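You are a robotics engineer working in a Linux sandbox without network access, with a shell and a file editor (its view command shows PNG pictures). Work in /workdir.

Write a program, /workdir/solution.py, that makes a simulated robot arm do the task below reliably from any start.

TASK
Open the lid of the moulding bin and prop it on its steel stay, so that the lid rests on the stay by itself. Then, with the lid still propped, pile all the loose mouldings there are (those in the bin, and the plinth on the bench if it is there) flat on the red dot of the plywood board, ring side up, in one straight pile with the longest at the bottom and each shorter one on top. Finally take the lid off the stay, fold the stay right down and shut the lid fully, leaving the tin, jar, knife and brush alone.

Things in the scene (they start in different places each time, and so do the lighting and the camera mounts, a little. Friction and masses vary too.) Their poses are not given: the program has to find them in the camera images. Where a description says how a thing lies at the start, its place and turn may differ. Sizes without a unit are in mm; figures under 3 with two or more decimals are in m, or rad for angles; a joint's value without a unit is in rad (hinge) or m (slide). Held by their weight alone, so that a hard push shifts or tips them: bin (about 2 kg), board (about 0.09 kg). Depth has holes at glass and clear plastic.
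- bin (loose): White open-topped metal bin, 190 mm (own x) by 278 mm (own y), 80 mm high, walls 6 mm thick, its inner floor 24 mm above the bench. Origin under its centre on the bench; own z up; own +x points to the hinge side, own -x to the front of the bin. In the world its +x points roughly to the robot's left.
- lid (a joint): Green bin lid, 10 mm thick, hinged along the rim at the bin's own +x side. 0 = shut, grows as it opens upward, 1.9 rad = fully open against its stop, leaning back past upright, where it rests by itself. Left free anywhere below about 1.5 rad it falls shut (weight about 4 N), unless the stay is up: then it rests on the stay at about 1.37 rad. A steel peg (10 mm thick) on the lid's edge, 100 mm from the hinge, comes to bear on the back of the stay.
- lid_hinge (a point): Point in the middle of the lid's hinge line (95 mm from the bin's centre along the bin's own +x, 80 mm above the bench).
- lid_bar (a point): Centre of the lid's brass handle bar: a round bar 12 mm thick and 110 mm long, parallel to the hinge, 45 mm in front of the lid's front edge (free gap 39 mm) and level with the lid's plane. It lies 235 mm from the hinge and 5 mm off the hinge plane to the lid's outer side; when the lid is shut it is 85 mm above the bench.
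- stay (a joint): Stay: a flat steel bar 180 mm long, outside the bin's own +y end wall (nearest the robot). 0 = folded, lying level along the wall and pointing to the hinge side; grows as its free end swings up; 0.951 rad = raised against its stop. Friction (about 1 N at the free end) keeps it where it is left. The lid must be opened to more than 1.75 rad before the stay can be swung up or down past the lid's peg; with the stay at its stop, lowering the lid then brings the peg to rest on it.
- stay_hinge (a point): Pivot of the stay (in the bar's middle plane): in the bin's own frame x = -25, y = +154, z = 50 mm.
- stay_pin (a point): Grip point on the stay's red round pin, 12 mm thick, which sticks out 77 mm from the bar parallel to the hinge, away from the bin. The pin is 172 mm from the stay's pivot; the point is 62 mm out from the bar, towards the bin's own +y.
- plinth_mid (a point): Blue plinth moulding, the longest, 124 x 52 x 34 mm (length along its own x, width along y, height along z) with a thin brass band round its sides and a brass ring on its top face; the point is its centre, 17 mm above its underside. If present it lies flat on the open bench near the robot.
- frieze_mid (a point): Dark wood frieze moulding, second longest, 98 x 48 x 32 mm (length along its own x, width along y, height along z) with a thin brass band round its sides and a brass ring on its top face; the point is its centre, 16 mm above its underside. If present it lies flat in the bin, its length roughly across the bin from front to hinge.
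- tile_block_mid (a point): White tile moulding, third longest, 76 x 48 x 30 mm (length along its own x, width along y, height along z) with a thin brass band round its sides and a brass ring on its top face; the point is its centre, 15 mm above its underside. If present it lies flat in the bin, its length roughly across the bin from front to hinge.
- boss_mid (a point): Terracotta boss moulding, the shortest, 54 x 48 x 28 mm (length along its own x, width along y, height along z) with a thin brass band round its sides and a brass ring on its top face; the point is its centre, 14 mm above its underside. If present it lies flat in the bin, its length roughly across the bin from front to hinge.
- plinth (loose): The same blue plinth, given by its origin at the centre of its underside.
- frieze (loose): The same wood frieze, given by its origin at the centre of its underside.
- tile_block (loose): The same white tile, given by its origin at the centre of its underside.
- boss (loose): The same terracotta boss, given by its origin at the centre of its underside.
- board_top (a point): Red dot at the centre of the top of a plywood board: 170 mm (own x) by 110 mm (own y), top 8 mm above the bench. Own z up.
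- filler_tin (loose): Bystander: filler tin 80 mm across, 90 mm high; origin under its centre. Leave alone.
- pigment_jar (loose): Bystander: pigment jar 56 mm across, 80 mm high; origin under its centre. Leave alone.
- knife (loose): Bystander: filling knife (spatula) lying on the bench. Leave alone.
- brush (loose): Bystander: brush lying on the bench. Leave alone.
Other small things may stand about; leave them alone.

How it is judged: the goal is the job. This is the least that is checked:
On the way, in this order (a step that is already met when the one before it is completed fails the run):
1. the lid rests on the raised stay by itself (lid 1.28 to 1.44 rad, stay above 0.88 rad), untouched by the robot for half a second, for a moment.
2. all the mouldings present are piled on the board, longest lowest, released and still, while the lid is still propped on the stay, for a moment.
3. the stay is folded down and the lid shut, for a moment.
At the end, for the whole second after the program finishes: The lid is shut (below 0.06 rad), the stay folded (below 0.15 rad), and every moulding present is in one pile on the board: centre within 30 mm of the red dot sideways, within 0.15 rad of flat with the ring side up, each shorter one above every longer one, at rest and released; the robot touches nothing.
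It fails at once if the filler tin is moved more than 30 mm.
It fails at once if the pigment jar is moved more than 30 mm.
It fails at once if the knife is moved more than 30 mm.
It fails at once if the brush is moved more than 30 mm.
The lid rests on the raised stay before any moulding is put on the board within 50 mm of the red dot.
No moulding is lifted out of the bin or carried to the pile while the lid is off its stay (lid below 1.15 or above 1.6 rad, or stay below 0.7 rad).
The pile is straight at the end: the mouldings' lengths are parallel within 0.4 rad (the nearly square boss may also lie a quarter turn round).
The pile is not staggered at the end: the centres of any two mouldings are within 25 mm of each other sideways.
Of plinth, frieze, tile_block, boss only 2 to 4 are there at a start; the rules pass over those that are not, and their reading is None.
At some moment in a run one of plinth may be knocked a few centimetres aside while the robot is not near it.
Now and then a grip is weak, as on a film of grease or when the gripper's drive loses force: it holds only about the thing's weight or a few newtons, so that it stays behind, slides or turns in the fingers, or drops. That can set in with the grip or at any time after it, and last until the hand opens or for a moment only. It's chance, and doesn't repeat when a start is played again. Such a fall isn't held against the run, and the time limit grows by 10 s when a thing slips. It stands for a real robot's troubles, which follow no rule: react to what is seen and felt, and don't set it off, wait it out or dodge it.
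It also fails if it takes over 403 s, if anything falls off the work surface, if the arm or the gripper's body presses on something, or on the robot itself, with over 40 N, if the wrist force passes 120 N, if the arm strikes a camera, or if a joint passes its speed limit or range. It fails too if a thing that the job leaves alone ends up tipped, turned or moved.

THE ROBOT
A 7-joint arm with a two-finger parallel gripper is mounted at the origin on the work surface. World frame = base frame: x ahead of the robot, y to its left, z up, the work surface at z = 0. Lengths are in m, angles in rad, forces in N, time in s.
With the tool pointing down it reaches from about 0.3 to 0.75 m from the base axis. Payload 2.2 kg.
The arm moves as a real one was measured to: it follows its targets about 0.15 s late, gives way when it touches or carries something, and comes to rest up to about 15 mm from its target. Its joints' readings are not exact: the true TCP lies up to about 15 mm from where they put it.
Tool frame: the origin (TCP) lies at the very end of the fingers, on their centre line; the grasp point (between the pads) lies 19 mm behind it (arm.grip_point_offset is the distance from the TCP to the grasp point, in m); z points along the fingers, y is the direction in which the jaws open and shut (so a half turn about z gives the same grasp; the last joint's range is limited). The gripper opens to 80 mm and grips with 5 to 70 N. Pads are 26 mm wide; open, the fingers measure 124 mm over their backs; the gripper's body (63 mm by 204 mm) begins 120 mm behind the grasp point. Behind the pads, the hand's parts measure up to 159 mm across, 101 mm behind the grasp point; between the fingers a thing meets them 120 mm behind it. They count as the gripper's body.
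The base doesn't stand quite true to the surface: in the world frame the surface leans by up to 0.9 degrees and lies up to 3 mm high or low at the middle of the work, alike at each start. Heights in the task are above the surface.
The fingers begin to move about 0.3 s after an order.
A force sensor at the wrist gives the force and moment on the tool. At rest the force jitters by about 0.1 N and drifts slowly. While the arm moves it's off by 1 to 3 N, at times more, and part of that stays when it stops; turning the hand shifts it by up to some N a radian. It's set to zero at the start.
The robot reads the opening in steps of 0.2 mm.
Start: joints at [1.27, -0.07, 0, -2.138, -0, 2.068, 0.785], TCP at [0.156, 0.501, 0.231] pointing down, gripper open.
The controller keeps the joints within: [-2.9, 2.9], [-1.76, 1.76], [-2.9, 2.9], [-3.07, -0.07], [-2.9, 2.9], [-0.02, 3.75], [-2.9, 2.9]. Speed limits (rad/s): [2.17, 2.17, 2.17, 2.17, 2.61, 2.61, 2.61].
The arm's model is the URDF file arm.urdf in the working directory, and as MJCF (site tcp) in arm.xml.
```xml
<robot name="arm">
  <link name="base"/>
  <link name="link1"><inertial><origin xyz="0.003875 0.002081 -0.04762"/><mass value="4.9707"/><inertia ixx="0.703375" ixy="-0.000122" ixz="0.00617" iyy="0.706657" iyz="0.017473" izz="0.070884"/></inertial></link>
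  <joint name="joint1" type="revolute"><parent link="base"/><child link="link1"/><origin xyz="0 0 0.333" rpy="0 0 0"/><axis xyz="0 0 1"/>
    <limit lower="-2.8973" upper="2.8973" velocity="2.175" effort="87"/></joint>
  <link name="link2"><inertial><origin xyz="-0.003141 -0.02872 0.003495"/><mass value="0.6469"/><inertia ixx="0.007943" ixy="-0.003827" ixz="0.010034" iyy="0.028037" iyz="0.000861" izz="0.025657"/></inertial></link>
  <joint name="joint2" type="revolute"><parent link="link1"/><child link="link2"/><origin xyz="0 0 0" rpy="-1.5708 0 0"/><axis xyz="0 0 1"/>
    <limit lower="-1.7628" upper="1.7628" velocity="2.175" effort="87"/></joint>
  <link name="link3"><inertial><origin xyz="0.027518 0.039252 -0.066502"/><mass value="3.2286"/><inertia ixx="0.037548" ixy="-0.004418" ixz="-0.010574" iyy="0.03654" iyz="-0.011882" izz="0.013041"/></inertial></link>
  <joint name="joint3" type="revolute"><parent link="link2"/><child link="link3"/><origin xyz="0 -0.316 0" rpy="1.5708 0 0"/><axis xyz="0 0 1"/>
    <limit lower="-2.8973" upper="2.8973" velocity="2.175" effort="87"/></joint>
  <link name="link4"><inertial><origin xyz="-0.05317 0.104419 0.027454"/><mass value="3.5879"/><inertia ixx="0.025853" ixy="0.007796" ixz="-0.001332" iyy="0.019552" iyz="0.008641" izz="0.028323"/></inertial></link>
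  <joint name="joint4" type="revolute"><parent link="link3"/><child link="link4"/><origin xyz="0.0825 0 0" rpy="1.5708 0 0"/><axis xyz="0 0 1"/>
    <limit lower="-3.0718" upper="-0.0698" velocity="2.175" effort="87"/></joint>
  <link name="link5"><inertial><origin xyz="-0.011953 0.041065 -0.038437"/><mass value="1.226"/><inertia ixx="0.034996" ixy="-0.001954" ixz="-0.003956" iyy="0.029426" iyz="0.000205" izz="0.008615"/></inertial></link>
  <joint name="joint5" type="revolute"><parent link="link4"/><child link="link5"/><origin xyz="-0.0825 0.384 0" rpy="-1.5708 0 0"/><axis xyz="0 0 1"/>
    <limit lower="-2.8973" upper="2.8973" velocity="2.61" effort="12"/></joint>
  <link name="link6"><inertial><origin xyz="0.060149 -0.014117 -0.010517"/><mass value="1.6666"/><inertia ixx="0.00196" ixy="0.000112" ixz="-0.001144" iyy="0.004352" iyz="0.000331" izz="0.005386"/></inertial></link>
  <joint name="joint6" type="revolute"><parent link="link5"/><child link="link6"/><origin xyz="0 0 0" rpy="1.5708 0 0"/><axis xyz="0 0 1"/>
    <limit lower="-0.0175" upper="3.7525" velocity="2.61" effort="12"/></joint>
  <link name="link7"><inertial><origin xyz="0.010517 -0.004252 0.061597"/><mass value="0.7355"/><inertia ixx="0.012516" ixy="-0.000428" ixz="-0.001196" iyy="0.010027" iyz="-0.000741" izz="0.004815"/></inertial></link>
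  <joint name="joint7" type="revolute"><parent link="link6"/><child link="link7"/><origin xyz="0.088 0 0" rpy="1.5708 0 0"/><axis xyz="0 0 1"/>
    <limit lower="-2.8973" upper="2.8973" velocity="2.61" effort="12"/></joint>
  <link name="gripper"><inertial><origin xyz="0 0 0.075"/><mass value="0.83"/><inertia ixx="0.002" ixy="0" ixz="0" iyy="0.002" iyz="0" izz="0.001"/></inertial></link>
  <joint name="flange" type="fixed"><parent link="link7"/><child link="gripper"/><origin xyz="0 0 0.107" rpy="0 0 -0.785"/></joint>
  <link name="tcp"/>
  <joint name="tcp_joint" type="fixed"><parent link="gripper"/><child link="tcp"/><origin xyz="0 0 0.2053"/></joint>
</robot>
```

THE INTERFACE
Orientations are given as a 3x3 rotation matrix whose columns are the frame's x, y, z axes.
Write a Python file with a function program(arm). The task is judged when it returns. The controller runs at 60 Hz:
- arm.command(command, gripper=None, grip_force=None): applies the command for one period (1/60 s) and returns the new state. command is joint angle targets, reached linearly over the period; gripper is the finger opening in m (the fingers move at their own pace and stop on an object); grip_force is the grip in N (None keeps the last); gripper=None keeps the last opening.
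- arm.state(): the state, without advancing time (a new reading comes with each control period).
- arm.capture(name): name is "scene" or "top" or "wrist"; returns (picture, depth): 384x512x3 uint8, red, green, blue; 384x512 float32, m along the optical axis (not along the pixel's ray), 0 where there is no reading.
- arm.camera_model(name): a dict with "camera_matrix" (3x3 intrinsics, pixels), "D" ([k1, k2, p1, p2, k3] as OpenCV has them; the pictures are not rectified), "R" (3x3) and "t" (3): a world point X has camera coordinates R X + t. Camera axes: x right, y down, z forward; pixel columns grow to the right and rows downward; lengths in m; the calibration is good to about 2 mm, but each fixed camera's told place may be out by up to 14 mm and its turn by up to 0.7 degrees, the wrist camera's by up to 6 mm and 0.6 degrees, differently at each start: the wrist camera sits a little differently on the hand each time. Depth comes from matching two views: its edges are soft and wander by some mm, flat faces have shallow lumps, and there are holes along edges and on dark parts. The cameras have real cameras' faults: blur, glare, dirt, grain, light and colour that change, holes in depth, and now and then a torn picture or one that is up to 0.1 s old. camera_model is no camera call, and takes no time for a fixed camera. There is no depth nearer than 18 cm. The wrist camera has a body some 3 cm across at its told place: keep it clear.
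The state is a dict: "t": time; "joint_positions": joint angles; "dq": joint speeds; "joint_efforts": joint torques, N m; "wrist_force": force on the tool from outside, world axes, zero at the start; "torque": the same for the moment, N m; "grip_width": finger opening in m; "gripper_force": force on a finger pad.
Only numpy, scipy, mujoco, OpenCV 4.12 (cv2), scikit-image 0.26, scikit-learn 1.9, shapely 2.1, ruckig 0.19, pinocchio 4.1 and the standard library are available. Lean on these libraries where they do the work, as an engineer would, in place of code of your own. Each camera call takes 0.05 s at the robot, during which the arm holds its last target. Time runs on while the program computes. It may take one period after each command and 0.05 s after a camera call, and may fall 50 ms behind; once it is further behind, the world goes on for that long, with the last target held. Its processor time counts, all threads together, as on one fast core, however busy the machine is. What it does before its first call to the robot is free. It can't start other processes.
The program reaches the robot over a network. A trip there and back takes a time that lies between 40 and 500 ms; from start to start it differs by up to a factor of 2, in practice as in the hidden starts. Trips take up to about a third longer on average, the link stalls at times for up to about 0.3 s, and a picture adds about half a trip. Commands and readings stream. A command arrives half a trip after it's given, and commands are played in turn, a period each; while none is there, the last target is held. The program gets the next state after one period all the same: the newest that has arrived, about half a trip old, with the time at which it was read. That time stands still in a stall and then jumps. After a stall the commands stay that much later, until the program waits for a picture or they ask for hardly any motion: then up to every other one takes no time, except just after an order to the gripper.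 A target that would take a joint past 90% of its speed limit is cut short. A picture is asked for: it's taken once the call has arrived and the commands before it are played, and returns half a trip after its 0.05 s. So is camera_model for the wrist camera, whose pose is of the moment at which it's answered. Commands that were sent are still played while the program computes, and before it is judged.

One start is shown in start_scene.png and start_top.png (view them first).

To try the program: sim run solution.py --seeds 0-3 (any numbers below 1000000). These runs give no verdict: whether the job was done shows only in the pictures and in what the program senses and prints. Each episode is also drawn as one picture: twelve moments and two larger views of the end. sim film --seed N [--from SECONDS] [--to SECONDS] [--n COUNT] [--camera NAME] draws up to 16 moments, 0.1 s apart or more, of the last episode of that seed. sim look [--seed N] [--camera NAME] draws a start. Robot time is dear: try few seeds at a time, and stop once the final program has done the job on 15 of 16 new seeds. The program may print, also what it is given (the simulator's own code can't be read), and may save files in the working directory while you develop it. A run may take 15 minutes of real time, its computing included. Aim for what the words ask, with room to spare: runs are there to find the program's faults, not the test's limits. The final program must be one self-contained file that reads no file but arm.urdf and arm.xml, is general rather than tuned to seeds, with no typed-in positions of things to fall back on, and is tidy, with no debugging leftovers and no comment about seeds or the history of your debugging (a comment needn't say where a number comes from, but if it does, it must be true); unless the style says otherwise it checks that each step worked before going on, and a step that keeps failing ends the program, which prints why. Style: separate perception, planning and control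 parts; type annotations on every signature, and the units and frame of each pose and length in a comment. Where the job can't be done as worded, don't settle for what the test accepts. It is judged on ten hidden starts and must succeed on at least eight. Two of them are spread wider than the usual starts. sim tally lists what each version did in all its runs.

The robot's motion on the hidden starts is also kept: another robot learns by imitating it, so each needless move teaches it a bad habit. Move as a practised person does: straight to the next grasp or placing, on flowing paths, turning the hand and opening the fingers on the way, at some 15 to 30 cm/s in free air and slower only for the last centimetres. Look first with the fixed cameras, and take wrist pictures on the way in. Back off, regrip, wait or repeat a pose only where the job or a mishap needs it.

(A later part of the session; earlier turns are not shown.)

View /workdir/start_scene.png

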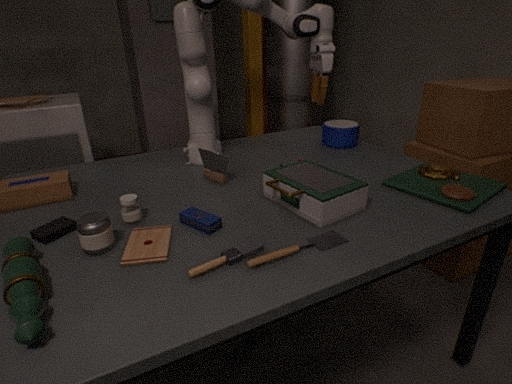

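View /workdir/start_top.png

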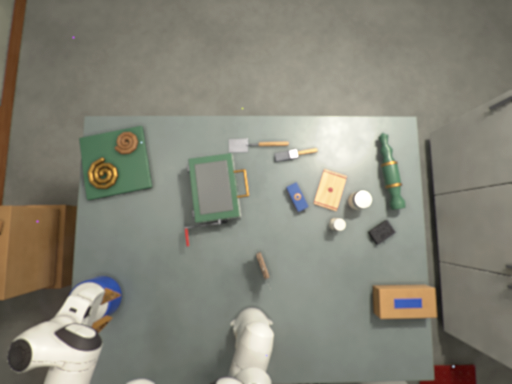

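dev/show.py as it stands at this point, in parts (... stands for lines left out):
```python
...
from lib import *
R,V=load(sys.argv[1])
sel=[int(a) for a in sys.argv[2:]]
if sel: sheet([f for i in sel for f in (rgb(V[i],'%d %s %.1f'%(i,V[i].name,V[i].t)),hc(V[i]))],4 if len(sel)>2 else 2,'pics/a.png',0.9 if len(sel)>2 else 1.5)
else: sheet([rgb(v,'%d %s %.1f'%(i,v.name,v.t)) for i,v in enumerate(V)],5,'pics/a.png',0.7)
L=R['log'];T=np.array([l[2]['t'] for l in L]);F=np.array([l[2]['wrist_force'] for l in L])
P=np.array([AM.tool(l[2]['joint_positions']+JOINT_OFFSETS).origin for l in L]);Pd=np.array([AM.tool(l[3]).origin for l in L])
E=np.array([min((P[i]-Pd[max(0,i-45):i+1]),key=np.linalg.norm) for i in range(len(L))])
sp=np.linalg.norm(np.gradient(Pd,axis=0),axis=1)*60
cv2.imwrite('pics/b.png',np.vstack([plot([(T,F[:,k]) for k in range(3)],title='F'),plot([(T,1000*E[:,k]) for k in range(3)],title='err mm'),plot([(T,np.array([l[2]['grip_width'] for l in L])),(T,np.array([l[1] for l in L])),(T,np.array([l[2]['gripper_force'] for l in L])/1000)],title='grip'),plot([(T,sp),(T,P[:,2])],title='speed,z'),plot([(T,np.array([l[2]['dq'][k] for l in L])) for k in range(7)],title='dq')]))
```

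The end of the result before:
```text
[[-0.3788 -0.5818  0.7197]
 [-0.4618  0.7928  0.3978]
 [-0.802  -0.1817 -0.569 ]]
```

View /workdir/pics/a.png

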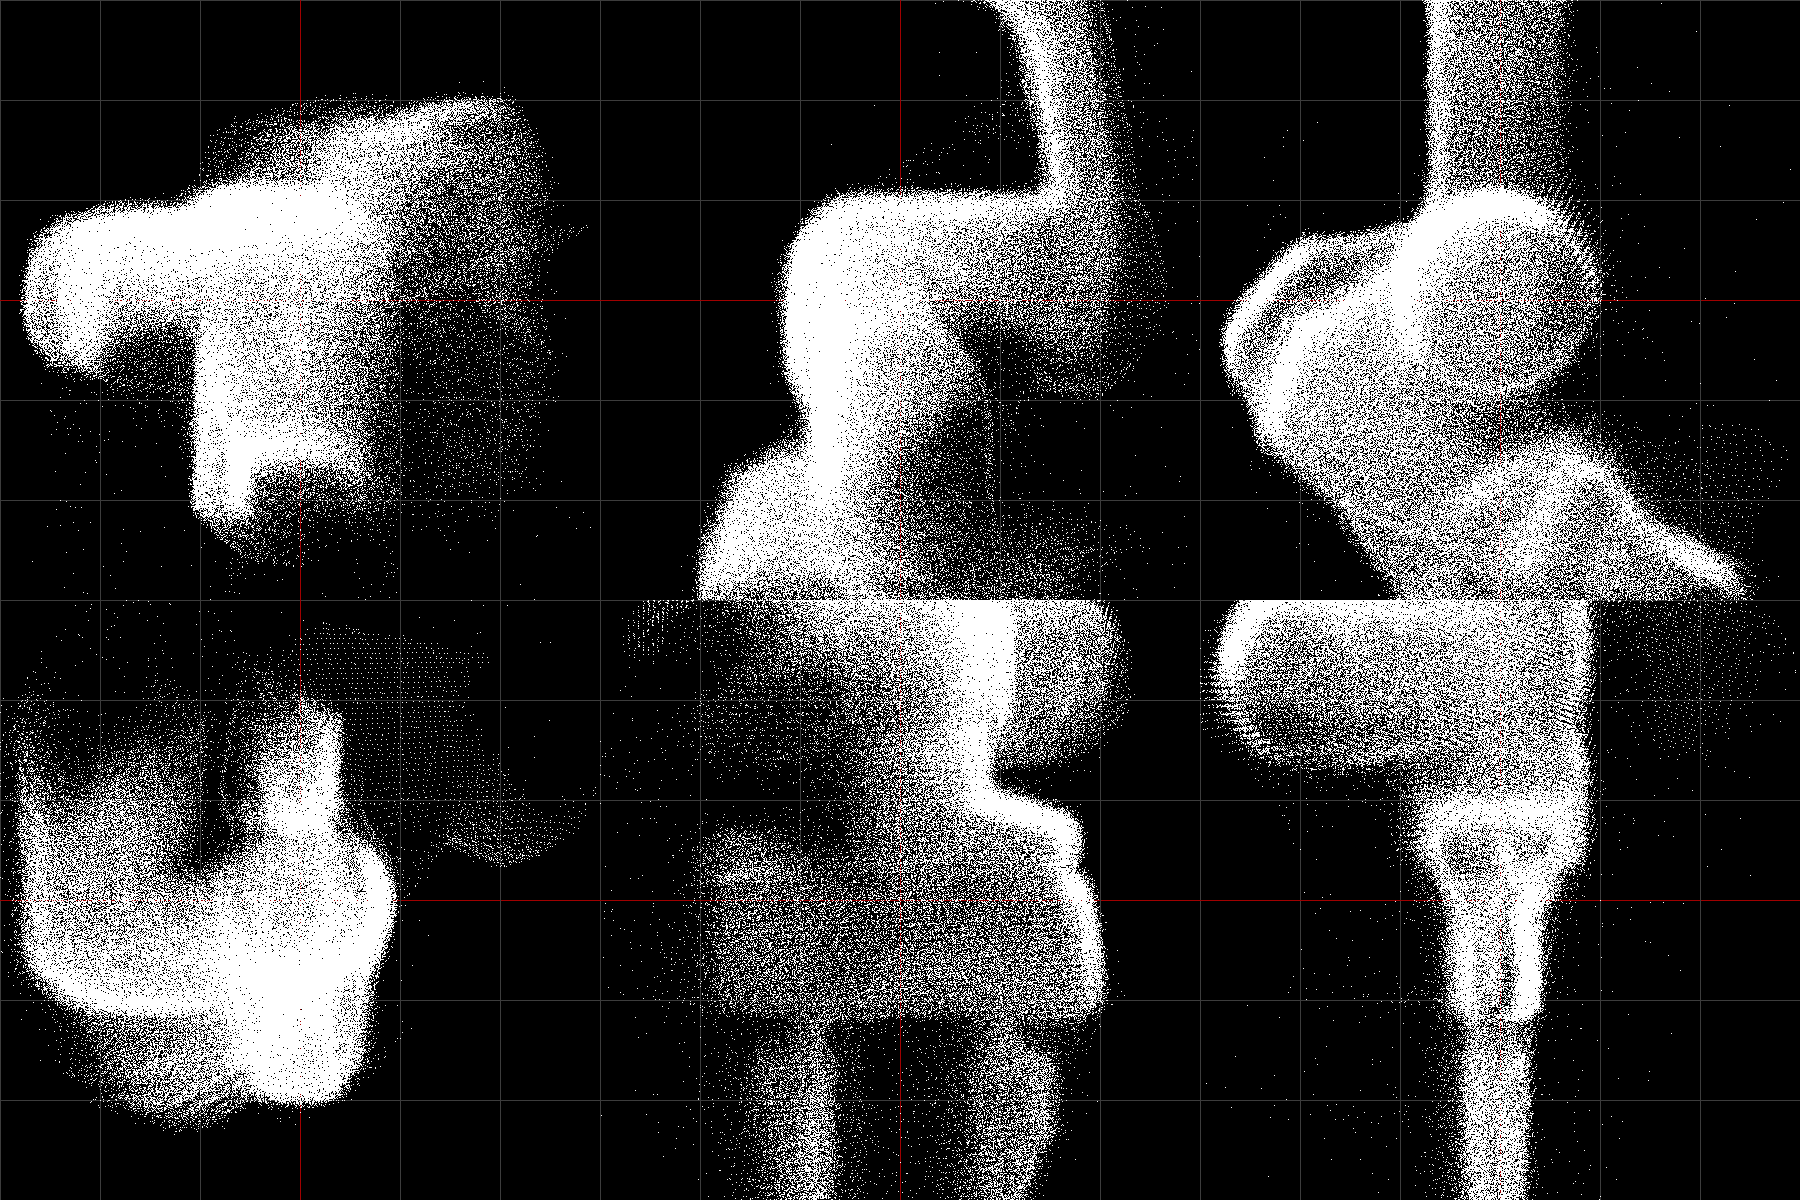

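```bash
cd /workdir; python3 - <<'E'
s=open('parts/0_head.py').read()
s=s.replace("from dataclasses import dataclass, replace\nfrom typing import Any, Callable, Iterable, Sequence","from dataclasses import dataclass, field\nfrom itertools import product\nfrom typing import Any, Callable, Iterable, Iterator, Sequence")
s=s.replace('''        return (np.asarray(points) - self.origin) @ self.axes
''','''        return (np.asarray(points) - self.origin) @ self.axes

    def moved(self, offset: Sequence[float] = (0.0, 0.0, 0.0), turn: float = 0.0, axis: str = "z") -> Frame:
        """This frame moved by `offset` (m, own frame), then turned by `turn` (rad) about an own axis."""
        return Frame(self.to_world(offset), self.axes @ Rotation.from_euler(axis, turn).as_matrix())


@dataclass(frozen=True)
class Box:
    """A cuboid: the frame at its centre and its size (m) along that frame's axes."""
    frame: Frame
    size: Sequence[float]

    @property
    def centre(self) -> Array:
        return self.frame.origin

    @property
    def rise(self) -> float:
        """How far (m) its highest point lies above its centre."""
        return float(np.abs(self.frame.axes[2]) @ self.size / 2)

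    def distance(self, points: Array) -> Array:
        """Distance (m) of points (m) from the box; negative inside."""
        x, y, z = np.moveaxis(np.abs(self.frame.to_own(points)) - np.divide(self.size, 2), -1, 0)
        outside = np.sqrt(np.maximum(x, 0) ** 2 + np.maximum(y, 0) ** 2 + np.maximum(z, 0) ** 2)
        return outside + np.minimum(np.maximum(np.maximum(x, y), z), 0)
''')
s=s.replace("    span: tuple[float, float]          # m, bin y range in which only the rod is to be seen\n","")
s=s.replace("(-0.038, 0.038), ","").replace("(0.180, 0.226), ","")
s+='''
def bin_boxes(pose: Frame, lid: float, stay: float) -> list[Box]:
    """The bin's parts for a bin pose and its lid and stay angles (rad). Thin parts are thickened."""
    length, width, height = BIN_SIZE
    boxes = [Box(pose.moved((0, 0, BIN_FLOOR / 2)), (length, width, BIN_FLOOR))]
    for side in (-0.5, 0.5):
        boxes.append(Box(pose.moved((side * (length - BIN_WALL), 0, height / 2)), (BIN_WALL, width, height)))
        boxes.append(Box(pose.moved((0, side * (width - BIN_WALL), height / 2)), (length, BIN_WALL, height)))
    hinge = pose.moved(LID.pivot, lid, "y")
    boxes.append(Box(hinge.moved((-length / 2, 0, 0.005)), (length, width, 0.010)))
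    boxes.append(Box(hinge.moved((-0.216, 0, 0.005)), (0.050, 0.112, 0.012)))      # handle
    boxes.append(Box(hinge.moved((-0.100, 0.152, 0.005)), (0.012, 0.030, 0.012)))  # peg
    pivot = pose.moved((STAY.pivot[0], 0.154, STAY.pivot[2]), -stay, "y")
    boxes.append(Box(pivot.moved((0.085, 0, 0)), (0.190, 0.010, 0.016)))
    boxes.append(Box(pivot.moved((0.172, 0.040, 0)), (0.012, 0.080, 0.012)))       # pin
    return boxes


@dataclass
class Scene:
    """What is known of the bench and the things on it."""
    bin: Frame                     # origin under the bin's centre, on the bench
    board: Box
    clutter: list[Box]             # all that is to be left alone
    mouldings: dict[str, Box] = field(default_factory=dict)  # own z is the ring side
    angles: dict[Lever, float] = field(default_factory=lambda: {LID: 0.0, STAY: 0.0})  # rad

    def fixtures(self) -> list[Box]:
        """Everything but the mouldings."""
        bench = Box(self.bin.moved((0, 0, -0.05)), (3.0, 3.0, 0.1))
        return [bench, self.board, *self.clutter, *bin_boxes(self.bin, self.angles[LID], self.angles[STAY])]

    def obstacles(self, but: str | None = None) -> list[Box]:
        """Everything, except the moulding named."""
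        return self.fixtures() + [box for name, box in self.mouldings.items() if name != but]

    def in_bin(self, point: Array) -> bool:
        """Whether a point (m) lies over the bin."""
        return bool(np.all(np.abs(self.bin.to_own(point)[:2]) < np.divide(BIN_SIZE[:2], 2)))

'''
open('parts/0_head.py','w').write(s)
E
cat > parts/1_perc.py <<'E'

# ----------------------------------------------------------------------------------------
# Perception
# ----------------------------------------------------------------------------------------

class Lens:
    """Straightens one camera's pictures and gives the ray of each straightened pixel."""

    def __init__(self, model: dict[str, Array]) -> None:
        self.matrix = np.asarray(model["camera_matrix"], float)
        self.maps = cv2.initUndistortRectifyMap(self.matrix, model["D"], None, self.matrix,
                                                (512, 384), cv2.CV_32FC1)
        pixels = np.dstack([*np.meshgrid(np.arange(512), np.arange(384)), np.ones((384, 512))])
        self.rays = (pixels @ np.linalg.inv(self.matrix).T).astype(np.float32)  # camera frame, z = 1


def camera_frame(model: dict[str, Array]) -> Frame:
    """The told pose of a camera."""
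    return Frame(-model["R"].T @ model["t"], model["R"].T)


def plane_frame(origin: Array, normal: Array, yaw: float = 0.0) -> Frame:
    """The frame at `origin` (m) with z along `normal` and x towards `yaw` (rad)."""
    normal = normal / np.linalg.norm(normal)
    side = np.cross(normal, heading(yaw))
    side /= np.linalg.norm(side)
    return Frame(np.asarray(origin, float), np.column_stack([np.cross(side, normal), side, normal]))


def smoothed(image: Array, size: int) -> Array:
    """Mean of `image` over `size` pixels square, leaving out nan; nan where most are."""
    known = np.isfinite(image)
    share = cv2.blur(known.astype(np.float32), (size, size))
    return cv2.blur(np.where(known, image, np.float32(0)), (size, size)) / np.where(share > 0.5, share, np.nan)


def votes(yes: Array, no: Array) -> Array:
    """Evidence of a thing in each pixel: +1 for, -1 against, 0 unknown."""
    return yes.astype(np.float32) - (no & ~yes)


@dataclass(frozen=True)
class Grid:
    """A square raster in the x-y plane of a frame, centred on its origin."""
    frame: Frame
    reach: float    # m, from the centre to an edge
    cell: float     # m

    @property
    def middle(self) -> int:
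        return round(self.reach / self.cell)


class View:
    """One picture with its depth, as world points and heights above the bench seen in it."""

    def __init__(self, picture: Array, depth: Array, lens: Lens, camera: Frame,
                 bench: Array | None = None) -> None:
        """`bench` is a good guess of the plane (a, b, c): z = a x + b y + c (m), if there is one."""
        self.lens, self.camera = lens, camera
        self.colour = cv2.remap(picture, *lens.maps, cv2.INTER_LINEAR).astype(np.float32)
        self.depth = cv2.remap(depth, *lens.maps, cv2.INTER_NEAREST)
        self.depth[self.depth <= 0] = np.nan
        self.points = cv2.transform(lens.rays * self.depth[..., None],
                                    np.column_stack([camera.axes, camera.origin]))
        self.bench = self._fit_bench(bench)
        self.height = self.above(self.level((0.0, 0.0)))
        shade = np.log(cv2.blur(self.colour, (3, 3)) + 6)
        warmth = shade[..., 0] - shade[..., 2]
        bare = np.abs(self.height[::4, ::4]) < 0.004
        # Log of red over blue, less the bench's: blue things are negative, wood and brass positive.
        self.warmth = warmth - (np.median(warmth[::4, ::4][bare]) if bare.any() else 0)

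    def _fit_bench(self, guess: Array | None) -> Array:
        points = self.points[::5, ::5].reshape(-1, 3).astype(float)
        points = points[np.hypot(points[:, 0] - 0.4, points[:, 1]) < 0.65]
        design = np.column_stack([points[:, :2], np.ones(len(points))])
        plane = np.zeros(3) if guess is None else guess
        for band in (0.04, 0.02, 0.012, 0.007, 0.005) if guess is None else (0.006, 0.003, 0.003):
            near = np.abs(points[:, 2] - design @ plane) < band
            if near.sum() < 400:
                break
            plane = np.linalg.lstsq(design[near], points[near, 2], rcond=None)[0]
        return plane

    def level(self, xy: Sequence[float], height: float = 0.0, yaw: float = 0.0) -> Frame:
        """The frame parallel to the bench at world `xy` (m), `height` (m) above it, turned to `yaw`."""
        origin = np.array([xy[0], xy[1], self.bench @ (xy[0], xy[1], 1.0) + height])
        return plane_frame(origin, np.array([-self.bench[0], -self.bench[1], 1.0]), yaw)

    def workspace(self, height: float) -> Grid:
        """A coarse grid, `height` (m) above the bench, over all that the arm can reach ahead of it."""
        return Grid(self.level((0.55, 0.0), height), 0.5, 0.005)

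    def above(self, plane: Frame) -> Array:
        """Each pixel's distance (m) above the x-y plane of a frame."""
        return self.points @ plane.axes[:, 2].astype(np.float32) - np.float32(plane.origin @ plane.axes[:, 2])

    def overlay(self, image: Array, grid: Grid) -> Array:
        """`image` cast from the camera onto a grid; 0 outside the picture."""
        corner = grid.frame.to_world((-grid.middle * grid.cell, -grid.middle * grid.cell, 0.0))
        to_pixel = self.lens.matrix @ self.camera.axes.T @ np.column_stack(
            [grid.cell * grid.frame.axes[:, :2], corner - self.camera.origin])
        return cv2.warpPerspective(image, to_pixel, (2 * grid.middle + 1,) * 2,
                                   flags=cv2.INTER_LINEAR | cv2.WARP_INVERSE_MAP)


def calibrate_mount(depth: Array, lens: Lens, told: Frame, opening: float) -> Frame:
    """The wrist camera's pose (tool frame), shifted so that a finger, `opening` (m) open, is seen where it is."""
    depth = cv2.remap(depth, *lens.maps, cv2.INTER_NEAREST)
    near = (depth > 0) & (depth < 0.23)
    points = told.to_world(lens.rays[near] * depth[near, None])  # m, tool frame
    points = points[np.linalg.norm(points - (0.0, -opening / 2, 0.0), axis=1) < 0.035]
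    if len(points) < 100:
        return told
    face, edge = np.median(points[:, 1]), np.percentile(points[:, 0], 98)
    on_face = (np.abs(points[:, 1] - face) < 0.0007) & (np.abs(points[:, 0] - edge + 0.012) < 0.008)
    if on_face.sum() < 30:
        return told
    # Tool frame: these percentiles of the finger's points, averaged over many mountings.
    expected = np.array([0.0126, -opening / 2, -0.0061])
    shift = expected - (edge, face, np.percentile(points[on_face, 2], 90))
    return Frame(told.origin + np.clip(shift, -0.008, 0.008), told.axes)


Outline = Sequence[tuple[float, float, float, float]]  # rectangles (m, own frame): centre x, y, size x, y


def outline_distance(outline: Outline, points: Array) -> Array:
    """Distance (m) of points (m, own frame, as x + iy) outside an outline; negative inside."""
    return np.min([np.maximum(np.abs(points.real - cx) - sx / 2, np.abs(points.imag - cy) - sy / 2)
                   for cx, cy, sx, sy in outline], axis=0)


def match_outline(view: View, evidence: Array, grid: Grid, outline: Outline, turns: Iterable[float],
                  margin: float) -> tuple[Frame, float]:
    """The pose on a grid, at one of `turns` (rad), with most evidence inside the outline and least
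    within `margin` (m) round it; and a score that is 1 for a perfect match."""
    image = view.overlay(evidence, grid)
    reach = round((max(np.hypot(abs(cx) + sx / 2, abs(cy) + sy / 2) for cx, cy, sx, sy in outline) + margin)
                  / grid.cell)
    ticks = np.arange(-reach, reach + 1) * grid.cell
    cells = ticks[None, :] + 1j * ticks[:, None]
    found = []
    for turn in turns:
        distance = outline_distance(outline, cells * np.exp(-1j * turn))
        inside, around = distance <= 0, (distance > 0) & (distance < margin)
        kernel = (0.5 * inside / inside.sum() - 0.5 * around / around.sum()).astype(np.float32)
        _, score, _, cell = cv2.minMaxLoc(cv2.filter2D(image, -1, kernel, borderType=cv2.BORDER_CONSTANT))
        found.append((score, turn, *cell))
    score, turn, column, row = max(found)
    return grid.frame.moved(((column - grid.middle) * grid.cell, (row - grid.middle) * grid.cell, 0), turn), score


def refine_outline(view: View, evidence: Array, pose: Frame, outline: Outline, cell: float) -> Frame:
    """Settle an outline near `pose` on the edges of the evidence, sampled every `cell` (m)."""
    inner, outer = [], []
    for cx, cy, sx, sy in outline:
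        for normal, half, length in ((1, sx / 2, sy), (-1, sx / 2, sy), (1j, sy / 2, sx), (-1j, sy / 2, sx)):
            along = np.linspace(-0.5, 0.5, int(length / 0.003) + 2)[1:-1] * length
            edge = complex(cx, cy) + normal * (half + 1j * along)
            inner.append(edge - normal * cell)
            outer.append(edge + normal * cell)
    samples = np.array([np.concatenate(inner), np.concatenate(outer)])
    samples = samples[:, outline_distance(outline, samples[1]) > 0]
    radius = np.abs(samples).max()
    grid = Grid(pose, radius + 0.02, cell)
    sharp = view.overlay((evidence > 0).astype(np.float32), grid)

    def cost(shift: Array, image: Array) -> float:
        cells = (samples * np.exp(1j * shift[2] / radius) + complex(*shift[:2])) / cell
        values = ndimage.map_coordinates(image, [cells.imag + grid.middle, cells.real + grid.middle], order=1)
        return float(np.mean(values[1] - values[0]))

    shift = np.zeros(3)  # m: along x, along y, and round at `radius`
    for blur in (3.0, 1.2):
        simplex = shift + np.vstack([np.zeros(3), np.eye(3)]) * blur * cell
        shift = optimize.minimize(cost, shift, (cv2.GaussianBlur(sharp, (0, 0), blur),), "Nelder-Mead",
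                                  options={"initial_simplex": simplex, "xatol": 2e-4, "fatol": 1e-2}).x
    return pose.moved((shift[0], shift[1], 0), shift[2] / radius)


HALF_TURN = np.linspace(-np.pi / 2, np.pi / 2, 20, endpoint=False)  # rad
SHUT_BIN: Outline = [(0.0, 0.0, *BIN_SIZE[:2]), (-0.140, 0.0, 0.012, 0.110),
                     (-0.115, 0.050, 0.040, 0.010), (-0.115, -0.050, 0.040, 0.010)]


def find_bin(view: View, near: Frame | None = None) -> Frame | None:
    """The shut bin: anywhere in a fixed camera's view, or `near` a pose in a wrist view."""
    if near is None:
        grid, band, cell = view.workspace(LID_TOP), 0.016, 0.0025
        turns = np.pi / 2 + np.linspace(-1.0, 1.0, 25)
    else:
        grid, band, cell = Grid(view.level(near.origin, LID_TOP, near.yaw), 0.24, 0.004), 0.008, 0.001
        turns = np.linspace(-0.09, 0.09, 7)
    evidence = votes(np.abs(view.height - LID_TOP) < band, view.height < LID_TOP)
    top, score = match_outline(view, evidence, grid, SHUT_BIN, turns, 0.025)
    return refine_outline(view, evidence, top, SHUT_BIN, cell).moved((0, 0, -LID_TOP)) if score > 0.3 else None


def track_bin(view: View, pose: Frame) -> Frame:
    """The open bin's pose, fitted to the walls that a wrist view shows near `pose`."""
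    pose = view.level(pose.origin, 0.0, pose.yaw)
    points = view.points[np.abs(view.height - 0.068) < 0.006]
    half = np.divide(BIN_SIZE[:2], 2)
    for gate in (0.015, 0.006, 0.002):
        own, eye = pose.to_own(points)[:, :2], pose.to_own(view.camera.origin)
        rows, errors = [np.diag([3.0, 3.0, 0.5])], [np.zeros(3)]  # unseen directions stay as they are
        for axis, side in product((0, 1), (-1, 1)):
            face = side * (half[axis] - BIN_WALL * (side * eye[axis] < half[axis]))
            on = own[(np.abs(own[:, axis] - face) < gate) & (np.abs(own[:, 1 - axis]) < half[1 - axis] - 0.02)]
            if abs(eye[axis] - face) > 0.04:
                turn = -on[:, 1] if axis == 0 else on[:, 0]
                rows.append(np.column_stack([np.tile(np.eye(2)[axis], (len(on), 1)), turn]))
                errors.append(on[:, axis] - face)
        dx, dy, turn = np.linalg.lstsq(np.vstack(rows), np.concatenate(errors), rcond=None)[0]
        pose = pose.moved((dx, dy, 0), turn)
    return pose


def find_lid(view: View, bin_pose: Frame, band: float) -> float | None:
    """The lid's angle (rad), from the points within `band` (m) of its plate; None if it is not in view."""
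    points = bin_pose.to_own(view.points[::2, ::2][view.height[::2, ::2] > 0.075]) - LID.pivot
    points = points[(np.abs(points[:, 1]) < 0.12) & (np.abs(np.hypot(points[:, 0], points[:, 2]) - 0.11) < 0.06)]
    angles = np.arange(0.0, LID.travel + 0.05, 0.02)
    normals = np.column_stack([np.sin(angles), np.zeros_like(angles), np.cos(angles)])  # bin frame, outward
    face = (LID_TOP - BIN_SIZE[2]) * (normals @ (bin_pose.to_own(view.camera.origin) - LID.pivot) > 0)
    support = np.maximum(1 - ((points @ normals.T - face) / band) ** 2, 0).sum(axis=0)
    return float(angles[support.argmax()]) if support.max() > 100 else None


def find_stay(view: View, bin_pose: Frame) -> float | None:
    """The stay's angle (rad), from a wrist view of its pin."""
    points = view.points[::2][view.depth[::2] > 0.21]  # the fingertips are nearer
    points = bin_pose.to_own(points + 0.8 * ROD_RADIUS * view.camera.axes[:, 2])  # from the skin to the axis
    angle, outside = STAY.polar(points[np.abs(points[:, 1] - 0.203) < 0.023])
    angle = angle[(np.abs(outside) < 0.015) & (angle > -0.1) & (angle < STAY.travel + 0.15)]
    return float(np.median(angle)) if len(angle) > 40 else None


def find_board(view: View, near: Box | None = None) -> tuple[Box, float]:
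    """The board and a score: anywhere in a fixed camera's view, or `near` a pose in a wrist view."""
    outline, top = [(0.0, 0.0, *BOARD_SIZE[:2])], BOARD_SIZE[2]
    height = smoothed(view.height, 3)
    evidence = votes(np.abs(height - top) < 0.0045, height < top)
    if near is None:
        evidence = (evidence + votes(view.warmth > 0.12, np.isfinite(view.warmth))) / 2 - (height > 0.02)
        evidence = np.maximum(evidence, -1)
        grid, turns, cell = view.workspace(top), HALF_TURN, 0.0025
    else:
        grid, cell = Grid(view.level(near.centre, top, near.frame.yaw), 0.17, 0.003), 0.001
        turns = np.linspace(-0.3, 0.3, 7)
    pose, score = match_outline(view, evidence, grid, outline, turns, 0.015)
    pose = refine_outline(view, evidence, pose, outline, cell)
    return Box(pose.moved((0, 0, -top / 2)), BOARD_SIZE), score


def find_plinth(view: View) -> tuple[Box, float]:
    """The plinth lying on the bench and a score, in a fixed camera's view."""
    size = MOULDINGS["plinth"]
    outline, blue = [(0.0, 0.0, *size[:2])], view.warmth < -0.2
    evidence = votes(blue & ~(np.abs(view.height - size[2]) > 0.014), np.isfinite(view.warmth))
    pose, score = match_outline(view, evidence, view.workspace(size[2]), outline, HALF_TURN, 0.015)
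    return Box(refine_outline(view, evidence, pose, outline, 0.0025).moved((0, 0, -size[2] / 2)), size), score


def find_clutter(view: View, known: Sequence[Box]) -> list[Box]:
    """Boxes round whatever stands within the arm's reach in the top view, apart from the `known`."""
    height = cv2.medianBlur(np.nan_to_num(view.height), 3)
    radius = np.hypot(view.points[..., 0], view.points[..., 1])
    standing = (height > 0.014) & (height < 0.17) & (radius > 0.17) & (radius < 0.95) & (view.points[..., 0] > 0)
    rows, columns = np.nonzero(standing)
    for box in known:
        own = box.distance(view.points[rows, columns]) < 0.018
        standing[rows[own], columns[own]] = False
    labels, count = ndimage.label(cv2.dilate(standing.astype(np.uint8), np.ones((3, 3), np.uint8)))
    boxes = []
    for label, window in zip(range(1, count + 1), ndimage.find_objects(labels)):
        blob = (labels[window] == label) & standing[window]
        if blob.sum() >= 20:
            centre, size, degrees = cv2.minAreaRect(np.ascontiguousarray(view.points[window][blob][:, :2]))
            top = float(height[window][blob].max())
            boxes.append(Box(view.level(centre, top / 2, np.radians(degrees)), (*np.add(size, 0.008), top)))
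    return boxes


def flat_faces(view: View, ignore: Sequence[Box]) -> Iterator[tuple[Frame, float]]:
    """Flat faces that look upward in a wrist view: a frame on each (z its normal), and its warmth."""
    points = smoothed(view.points, 5)[::2, ::2]
    normals = np.cross(np.gradient(points, axis=0), np.gradient(points, axis=1))
    areas = np.linalg.norm(normals, axis=2)  # m^2 a sample
    normals /= np.maximum(areas, 1e-12)[..., None]
    upward = (normals[..., 2] > 0.7) & (np.abs(view.height[::2, ::2] - 0.09) < 0.072) & (view.depth[::2, ::2] > 0.21)
    rows, columns = np.nonzero(upward)
    for box in ignore:
        own = box.distance(points[rows, columns]) < 0.004
        upward[rows[own], columns[own]] = False
        rows, columns = rows[~own], columns[~own]
    labels, count = ndimage.label(upward)
    bench_normal = view.level((0.0, 0.0)).axes[:, 2]
    for label in 1 + np.nonzero(ndimage.sum(areas, labels, range(1, count + 1)) > 5e-4)[0]:
        blob = labels == label
        spots, area, warmth = points[blob].astype(float), areas[blob], view.warmth[::2, ::2][blob]
        normal = bench_normal
        if np.linalg.norm(np.median(normals[blob], axis=0) - bench_normal) > 0.05:
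            middle = np.linalg.norm(normals[blob] - np.median(normals[blob], axis=0), axis=1) < 0.3
            normal = np.linalg.eigh(np.cov(spots[middle].T))[1][:, 0] if middle.sum() > 20 else normal
            normal = normal * np.sign(normal[2])
        levels = spots @ normal
        while True:  # mouldings that touch differ in height, so peel off one level at a time
            support = (np.abs(levels[None, :] - levels[::8, None]) < 0.0008) @ area
            level = levels[::8][support.argmax()]
            if support.max() < 4e-4:
                break
            layer = np.abs(levels - level) < 0.001
            yield plane_frame(spots[layer].mean(axis=0), normal), float(np.median(warmth[layer]))
            area = area * (np.abs(levels - level) > 0.0014)


WARMTH = {"plinth": (-9.0, -0.25), "frieze": (0.15, 9.0), "tile": (-0.3, 0.4), "boss": (0.25, 9.0)}


def find_mouldings(view: View, ignore: Sequence[Box], supports: Sequence[float]) -> dict[str, Box]:
    """The mouldings in a wrist view, with whichever face up; own z is up if it can be.

    `supports` are the heights (m) that a moulding is likely to lie on.
    """
    found: dict[str, tuple[float, Box]] = {}
    for face, warmth in flat_faces(view, ignore):
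        offset = smoothed(view.above(face), 3)
        evidence = votes(np.abs(offset) < 0.0013, np.isfinite(offset))
        height = view.level(face.origin).to_own(face.origin)[2]
        matches = []
        for up, (name, size) in product((2, 1, 0), MOULDINGS.items()):
            if WARMTH[name][0] < warmth < WARMTH[name][1] and not (up < 2 and matches and max(matches)[0] > 1.0):
                outline = [(0.0, 0.0, size[(up + 1) % 3], size[(up + 2) % 3])]
                pose, score = match_outline(view, evidence, Grid(face, 0.1, 0.003), outline, HALF_TURN, 0.008)
                rests = np.min(np.abs(height - size[up] - np.array(supports))) < 0.0016
                matches.append((score + 0.3 * rests, name, up, pose, outline))
        if matches:
            score, name, up, pose, outline = max(matches, key=lambda match: match[0])
            if score > found.get(name, (0.68, None))[0]:
                pose = refine_outline(view, evidence, pose, outline, 0.001).moved((0, 0, -MOULDINGS[name][up] / 2))
                found[name] = score, Box(Frame(pose.origin, np.roll(pose.axes, up + 1, axis=1)), MOULDINGS[name])
    return {name: box for name, (_, box) in found.items()}


def ring_contrast(view: View, moulding: Box) -> float:
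    """How strongly a ring stands out on a moulding's own +z face (log of a colour ratio)."""
    grid = Grid(moulding.frame.moved((0, 0, moulding.size[2] / 2)), 0.022, 0.001)
    shade = np.log(view.overlay(view.colour, grid) + 6)
    radius = np.hypot(*np.mgrid[-grid.middle:grid.middle + 1, -grid.middle:grid.middle + 1]) * grid.cell
    inner, ring, outer = (np.median(shade[(radius > low) & (radius < high)], axis=0)
                          for low, high in ((0.0, 0.006), (0.010, 0.013), (0.017, 0.021)))
    return float(min(np.linalg.norm(ring - inner), np.linalg.norm(ring - outer)))

E
rm parts/2_plan.py.bak 2>/dev/null
cat > dev/tp.py <<'E'
import sys; sys.path.insert(0,'dev')
from lib import *
def T(f,*a):
    t=time.process_time();r=f(*a);return r,round(time.process_time()-t,3)
ims=[]
for s in range(18):
    o=[]
    for c in('top','scene'):
        v=start(s,c);b=find_bin(v);(bd,sb),t1=T(find_board,v);(pl,sp),t2=T(find_plinth,v)
        o+=[c,1000*(bd.centre-b.origin)[:2].round(3),round(bd.frame.yaw,2),round(sb,2),1000*(pl.centre-b.origin)[:2].round(3),round(sp,2)]
        if c=='top':
            cl,t3=T(find_clutter,v,bin_boxes(b,0,0)+([pl] if sp>0.5 else []));im=cv2.resize(rgb(v),None,fx=1,fy=1)
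            for x in cl+[bd,pl]: draw(im,v,rect(x.frame,*x.size[:2],x.size[2]/2))
            ims.append(im[90:350,70:450])
    print(s,*o,t1,t2,t3)
sheet(ims,5,'pics/a.png')
ims=[]
for s in ['3a']+list(range(4,16)):
    R,V=load(s);b=find_bin(V[3],find_bin(V[1]));sh=b.origin-find_bin(V[1]).origin;bd=find_board(V[1])[0];bd=Box(Frame(bd.centre+sh,bd.frame.axes),bd.size)
    bs=Frame(find_bin(V[2]).origin,b.axes)
    for v in V[3:]:
        if v.name!='wrist':
            print('   ',v.name,find_lid(v,bs if v.name=='scene' else find_bin(V[1]),0.015));continue
        lid=find_lid(v,b,0.004);tb,t0=T(track_bin,v,b.moved((0.005,-0.006,0),0.02));m,t=T(find_mouldings,v,bin_boxes(b,lid or 0,0),[0,0.024]);w,sw=find_board(v,bd)
        print(s,'lid',lid,'stay',find_stay(v,b),'track',1000*b.to_own(tb.origin).round(4),round(1000*(tb.yaw-b.yaw),1),t0,'board',round(sw,2),1000*(w.centre-bd.centre)[:2].round(4),t)
        im=rgb(v)
        for n,x in m.items():
            print('       ',n,1000*b.to_own(x.centre).round(4),round(wrap(x.frame.yaw-b.yaw+np.pi/2,np.pi),3),x.frame.axes[2,2].round(2),round(ring_contrast(v,x),2));draw(im,v,rect(x.frame,*x.size[:2],x.size[2]/2))
    ims.append(im[:260,100:420])
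sheet(ims,5,'pics/b.png',1.2)
E
python3 dev/tp.py
```

View /workdir/pics/a.png

```text
0 top [  64. -222.] 0.35 0.56 [-553. -586.] 0.03 scene [  47. -215.] 0.4 0.65 [ 432. -530.] 0.17 0.051 0.04 0.011
1 top [ -31. -231.] 0.04 0.58 [ -33. -361.] 0.71 scene [ -44. -228.] -0.06 0.67 [ -40. -361.] 0.66 0.057 0.042 0.01
2 top [ -70. -371.] -0.5 0.57 [-591. -608.] 0.03 scene [ -74. -371.] -0.54 0.56 [418. 349.] 0.14 0.045 0.038 0.012
3 top [  -4. -486.] -0.08 0.59 [-145. -370.] 0.73 scene [ -16. -484.] -0.08 0.64 [-145. -374.] 0.76 0.052 0.042 0.012
4 top [   1. -484.] -0.37 0.55 [-130. -331.] 0.65 scene [   6. -482.] -0.26 0.7 [-130. -332.] 0.59 0.049 0.044 0.01
5 top [   7. -293.] -0.16 0.61 [-571. -614.] 0.03 scene [  14. -289.] -0.14 0.72 [ 422. -578.] 0.14 0.051 0.043 0.009
6 top [  72. -499.] -0.12 0.59 [ -62. -380.] 0.66 scene [  57. -496.] -0.16 0.81 [ 427. -694.] 0.17 0.055 0.043 0.011
7 top [  18. -585.] -0.42 0.59 [-117. -509.] 0.67 scene [  -8. -577.] -0.45 0.59 [-151. -500.] 0.77 0.057 0.045 0.011
8 top [  35. -238.] 0.36 0.62 [ -83. -354.] 0.65 scene [  32. -237.] 0.38 0.57 [ -72. -356.] 0.66 0.048 0.043 0.011
9 top [  86. -300.] -1.41 0.27 [-106. -376.] 0.69 scene [  45. -277.] 0.16 0.62 [ -93. -380.] 0.71 0.044 0.041 0.01
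10 top [ -97. -589.] -0.47 0.6 [-171. -302.] 0.63 scene [ -94. -589.] -0.47 0.63 [-163. -305.] 0.59 0.051 0.042 0.009
11 top [  94. -232.] 0.05 0.33 [-125. -260.] 0.55 scene [  90. -230.] 0.04 0.65 [-125. -265.] 0.64 0.043 0.039 0.009
12 top [ -14. -445.] -0.07 0.58 [-109. -293.] 0.66 scene [ -13. -441.] -0.05 0.69 [ -99. -295.] 0.59 0.049 0.046 0.011
13 top [  16. -412.] 0.17 0.6 [-147. -394.] 0.65 scene [  10. -409.] 0.16 0.61 [-147. -390.] 0.72 0.046 0.038 0.009
14 top [   1. -235.] 0.39 0.62 [-181. -289.] 0.64 scene [  -3. -233.] 0.34 0.67 [-169. -290.] 0.74 0.044 0.042 0.009
15 top [ -47. -383.] 0.31 0.64 [-136. -239.] 0.67 scene [ -30. -341.] -1.28 0.49 [-186. -234.] 0.47 0.051 0.047 0.011
16 top [  46. -531.] -0.39 0.63 [-506. -646.] 0.03 scene [  22. -523.] -0.41 0.62 [ 450. -623.] 0.14 0.049 0.04 0.01
17 top [  83. -326.] 0.16 0.61 [-111. -409.] 0.69 scene [  85. -322.] 0.18 0.69 [-100. -407.] 0.73 0.053 0.05 0.012
3a lid 0.02 stay None track [  5.2 -13.6   0. ] 25.5 0.013 board 0.29 [-3.3  1.7] 0.494
        plinth [-368.1  148.7   16.9] 0.031 1.0 0.79
3a lid 1.86 stay None track [ 1.1 -3.4  0.1] 0.4 0.002 board 0.0 [-186.2 -154.3] 2.672
        frieze [-33.4  -2.6  40. ] 0.05 1.0 0.48
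        boss [-25.4  71.8  38.2] -0.076 1.0 0.15
3a lid 1.92 stay -0.008165828856371292 track [ 1.1 -3.4 -1.6] 0.5 0.001 board 0.0 [-186.2 -154.3] 0.087
        boss [-27.   74.5  36.6] -0.018 1.0 0.2
3a lid 1.9000000000000001 stay None track [-0.2 -3.  -1.3] 6.6 0.001 board 0.0 [-186.2 -154.3] 0.13
        frieze [-33.5  -4.9  38.7] 0.041 1.0 0.54
        boss [-29.5  75.   36.8] -0.011 1.0 0.19
3a lid 1.9000000000000001 stay 0.9411036123781795 track [ 0.4 -2.5 -1.3] 12.0 0.003 board 0.16 [-54.1  98.5] 0.376
        frieze [-32.7  -5.4  38.7] -0.014 1.0 0.61
        boss [-26.5  74.9  36.9] -0.012 1.0 0.18
    top 1.9000000000000001
    scene 1.94
3a lid 1.9000000000000001 stay None track [ 1.  -3.1 -0.1] 13.0 0.002 board 0.0 [-186.2 -154.3] 2.902
        frieze [-34.1  -9.3  39.9] -0.001 1.0 0.41
        boss [-25.8  74.5  38.1] -0.025 1.0 0.11
3a lid None stay None track [ 0.3 -2.9  0.3] 13.4 0.001 board 0.15 [20.7 70.2] 1.232
        frieze [-31.8  -2.8  40.1] -0.017 1.0 0.45
        boss [-26.8  74.2  38.3] 0.011 1.0 0.21
3a lid 1.34 stay None track [-3.2 -3.1 -0.2] 11.4 0.006 board 0.0 [-186.2 -154.3] 0.265
        frieze [-38.7  -4.9  40. ] 0.042 1.0 0.81
        boss [-32.   73.3  38.2] -0.002 1.0 0.32
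    top None
    scene 1.4000000000000001
4 lid 0.02 stay None track [  5.2 -14.9   0. ] 14.9 0.001 board 0.19 [7.3 1.1] 0.127
        plinth [-340.1  112.4   17.2] -0.015 1.0 0.93
4 lid 1.9000000000000001 stay None track [ 0.8 -4.4 -0.5] 0.1 0.014 board 0.16 [40.4 68.4] 0.422
        tile [-28.1 -77.8  38.9] 0.034 1.0 0.95
        boss [-29.9  -0.4  38. ] -0.076 1.0 0.38
        plinth [-339.7  109.1   16.9] -0.012 1.0 0.0
    top 1.9000000000000001
    scene 1.94
5 lid 0.02 stay None track [  5.1 -12.6   0. ] 28.2 0.012 board 0.94 [7.7 1.1] 0.225
5 lid 1.9000000000000001 stay None track [ 0.  -6.1 -0.3] 0.1 0.014 board 0.87 [7.  0.7] 0.317
        frieze [-29.8 -80.5  39.8] 0.071 1.0 1.04
        boss [-31.5  74.9  38.2] -0.086 1.0 0.19
    top 1.9000000000000001
    scene 1.94
6 lid 0.02 stay None track [  5.2 -13.8   0. ] 18.4 0.001 board 0.17 [3.  4.4] 0.465
        plinth [-364.8  121.2   17. ] 0.137 1.0 0.83
6 lid 1.9000000000000001 stay None track [ 0.5 -4.3 -0.9] 3.6 0.001 board 0.09 [45.6 92.9] 0.362
        boss [-34.4  72.1  37.3] -0.004 1.0 0.16
        plinth [-325.7  118.1   16.5] 0.133 1.0 0.58
    top 1.92
    scene 1.94
7 lid 0.02 stay None track [  5.2 -14.3   0. ] 23.1 0.001 board 0.1 [-20.9  89.4] 0.441
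7 lid 1.9000000000000001 stay None track [ 1.  -2.4 -0.2] -1.2 0.002 board 0.02 [ -0.8 146.2] 0.282
        boss [-29.1 -78.2  37.9] 0.015 1.0 0.78
        tile [-25.5  -5.1  39. ] -0.015 1.0 0.35
    top 1.9000000000000001
    scene 1.94
8 lid 0.02 stay None track [  5.2 -15.    0. ] 15.5 0.011 board 0.97 [-1.5  2.9] 0.497
        plinth [-352.1   92.8   17. ] -0.586 1.0 0.98
8 lid 1.9000000000000001 stay None track [ 0.3 -0.8 -0.1] -1.5 0.004 board 0.95 [-2.4  3.2] 0.347
        tile [-27.2 -79.2  39.1] -0.032 1.0 0.89
    top 1.9000000000000001
    scene 1.94
9 lid 0.02 stay None track [  5.2 -14.4   0. ] 21.0 0.001 board 0.94 [1.4 0.1] 0.513
        plinth [-369.3  136.2   17.1] -0.47 1.0 0.8
9 lid 1.9000000000000001 stay None track [ 0.  -6.1  0.5] 0.8 0.002 board 0.91 [0.9 0.1] 0.266
        boss [-31.6 -77.1  38.9] 0.073 1.0 0.14
        tile [-35.5   0.6  39.9] 0.039 1.0 0.65
    top 1.9000000000000001
    scene 1.92
10 lid 0.02 stay None track [  5.1 -12.9   0. ] 19.0 0.001 board 0.1 [-22.4  82. ] 0.454
        plinth [-285.5  196.5   17.1] 0.216 1.0 0.98
10 lid 1.9000000000000001 stay None track [ 0.9 -2.  -0.6] 6.2 0.002 board 0.03 [-11.4 130.2] 0.295
        boss [-34.  -77.5  37.4] -0.024 1.0 0.29
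        plinth [-284.6  195.3   16.6] 0.242 1.0 0.92
    top 1.9000000000000001
    scene 1.94
11 lid 0.02 stay None track [ 5.  -7.9  0. ] 19.3 0.001 board 0.93 [-1.4 -2.5] 0.141
        plinth [-258.5  134.2   17. ] -0.008 1.0 0.77
11 lid 1.9000000000000001 stay None track [ 0.5 -2.   0.4] 3.8 0.014 board 0.81 [-3.5 -1.6] 0.239
        tile [-32.6  -0.8  39.5] 0.013 1.0 0.84
        plinth [-259.2  135.    17.6] -0.024 1.0 0.83
    top 1.9000000000000001
    scene 1.94
12 lid 0.02 stay None track [  5.2 -15.1   0. ] 15.5 0.001 board 0.4 [ 3.9 -0. ] 0.492
        plinth [-298.9   90.9   17. ] 0.21 1.0 1.12
12 lid 1.9000000000000001 stay None track [-0.  -6.1 -0.8] 7.8 0.013 board 0.15 [-62.2 187.7] 0.334
        boss [-31.3  77.1  37.5] 0.076 1.0 0.33
    top 1.9000000000000001
    scene 1.94
13 lid 0.02 stay None track [  5.1 -12.9   0. ] 25.4 0.002 board 0.57 [-1.4  1.7] 0.514
        plinth [-373.1  190.3   17.1] -0.201 1.0 0.87
13 lid 1.9000000000000001 stay None track [-0.2 -6.1  0.4] -2.5 0.002 board 0.16 [12.9 11.8] 0.173
        frieze [-32.1  77.5  40.8] 0.009 1.0 0.87
    top 1.92
    scene 1.94
14 lid 0.02 stay None track [  5.1 -11.8   0. ] 13.7 0.001 board 0.91 [-4.2  0.2] 0.528
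        plinth [-273.3  201.7   17. ] -0.358 1.0 0.91
14 lid 1.9000000000000001 stay None track [ 0.1 -1.8 -0.7] 6.8 0.002 board 0.96 [-4.3  0.9] 0.22
        tile [-33.7  74.2  38.5] -0.017 1.0 0.55
        plinth [-273.7  200.9   16.7] -0.349 1.0 0.97
    top 1.9000000000000001
    scene 1.94
15 lid 0.02 stay None track [  5.2 -14.1   0. ] 17.6 0.001 board 0.84 [-0.2  4.2] 0.141
        plinth [-240.7  130.4   17. ] 0.299 1.0 1.05
15 lid 1.92 stay None track [ 1.4 -2.3 -1.3] 11.5 0.004 board 0.37 [-0.5  5.1] 0.204
        tile [-25.6  -2.5  37.9] 0.052 1.0 0.56
        plinth [-239.4  128.4   15.8] 0.289 1.0 0.98
    top 1.9000000000000001
    scene 1.94
```

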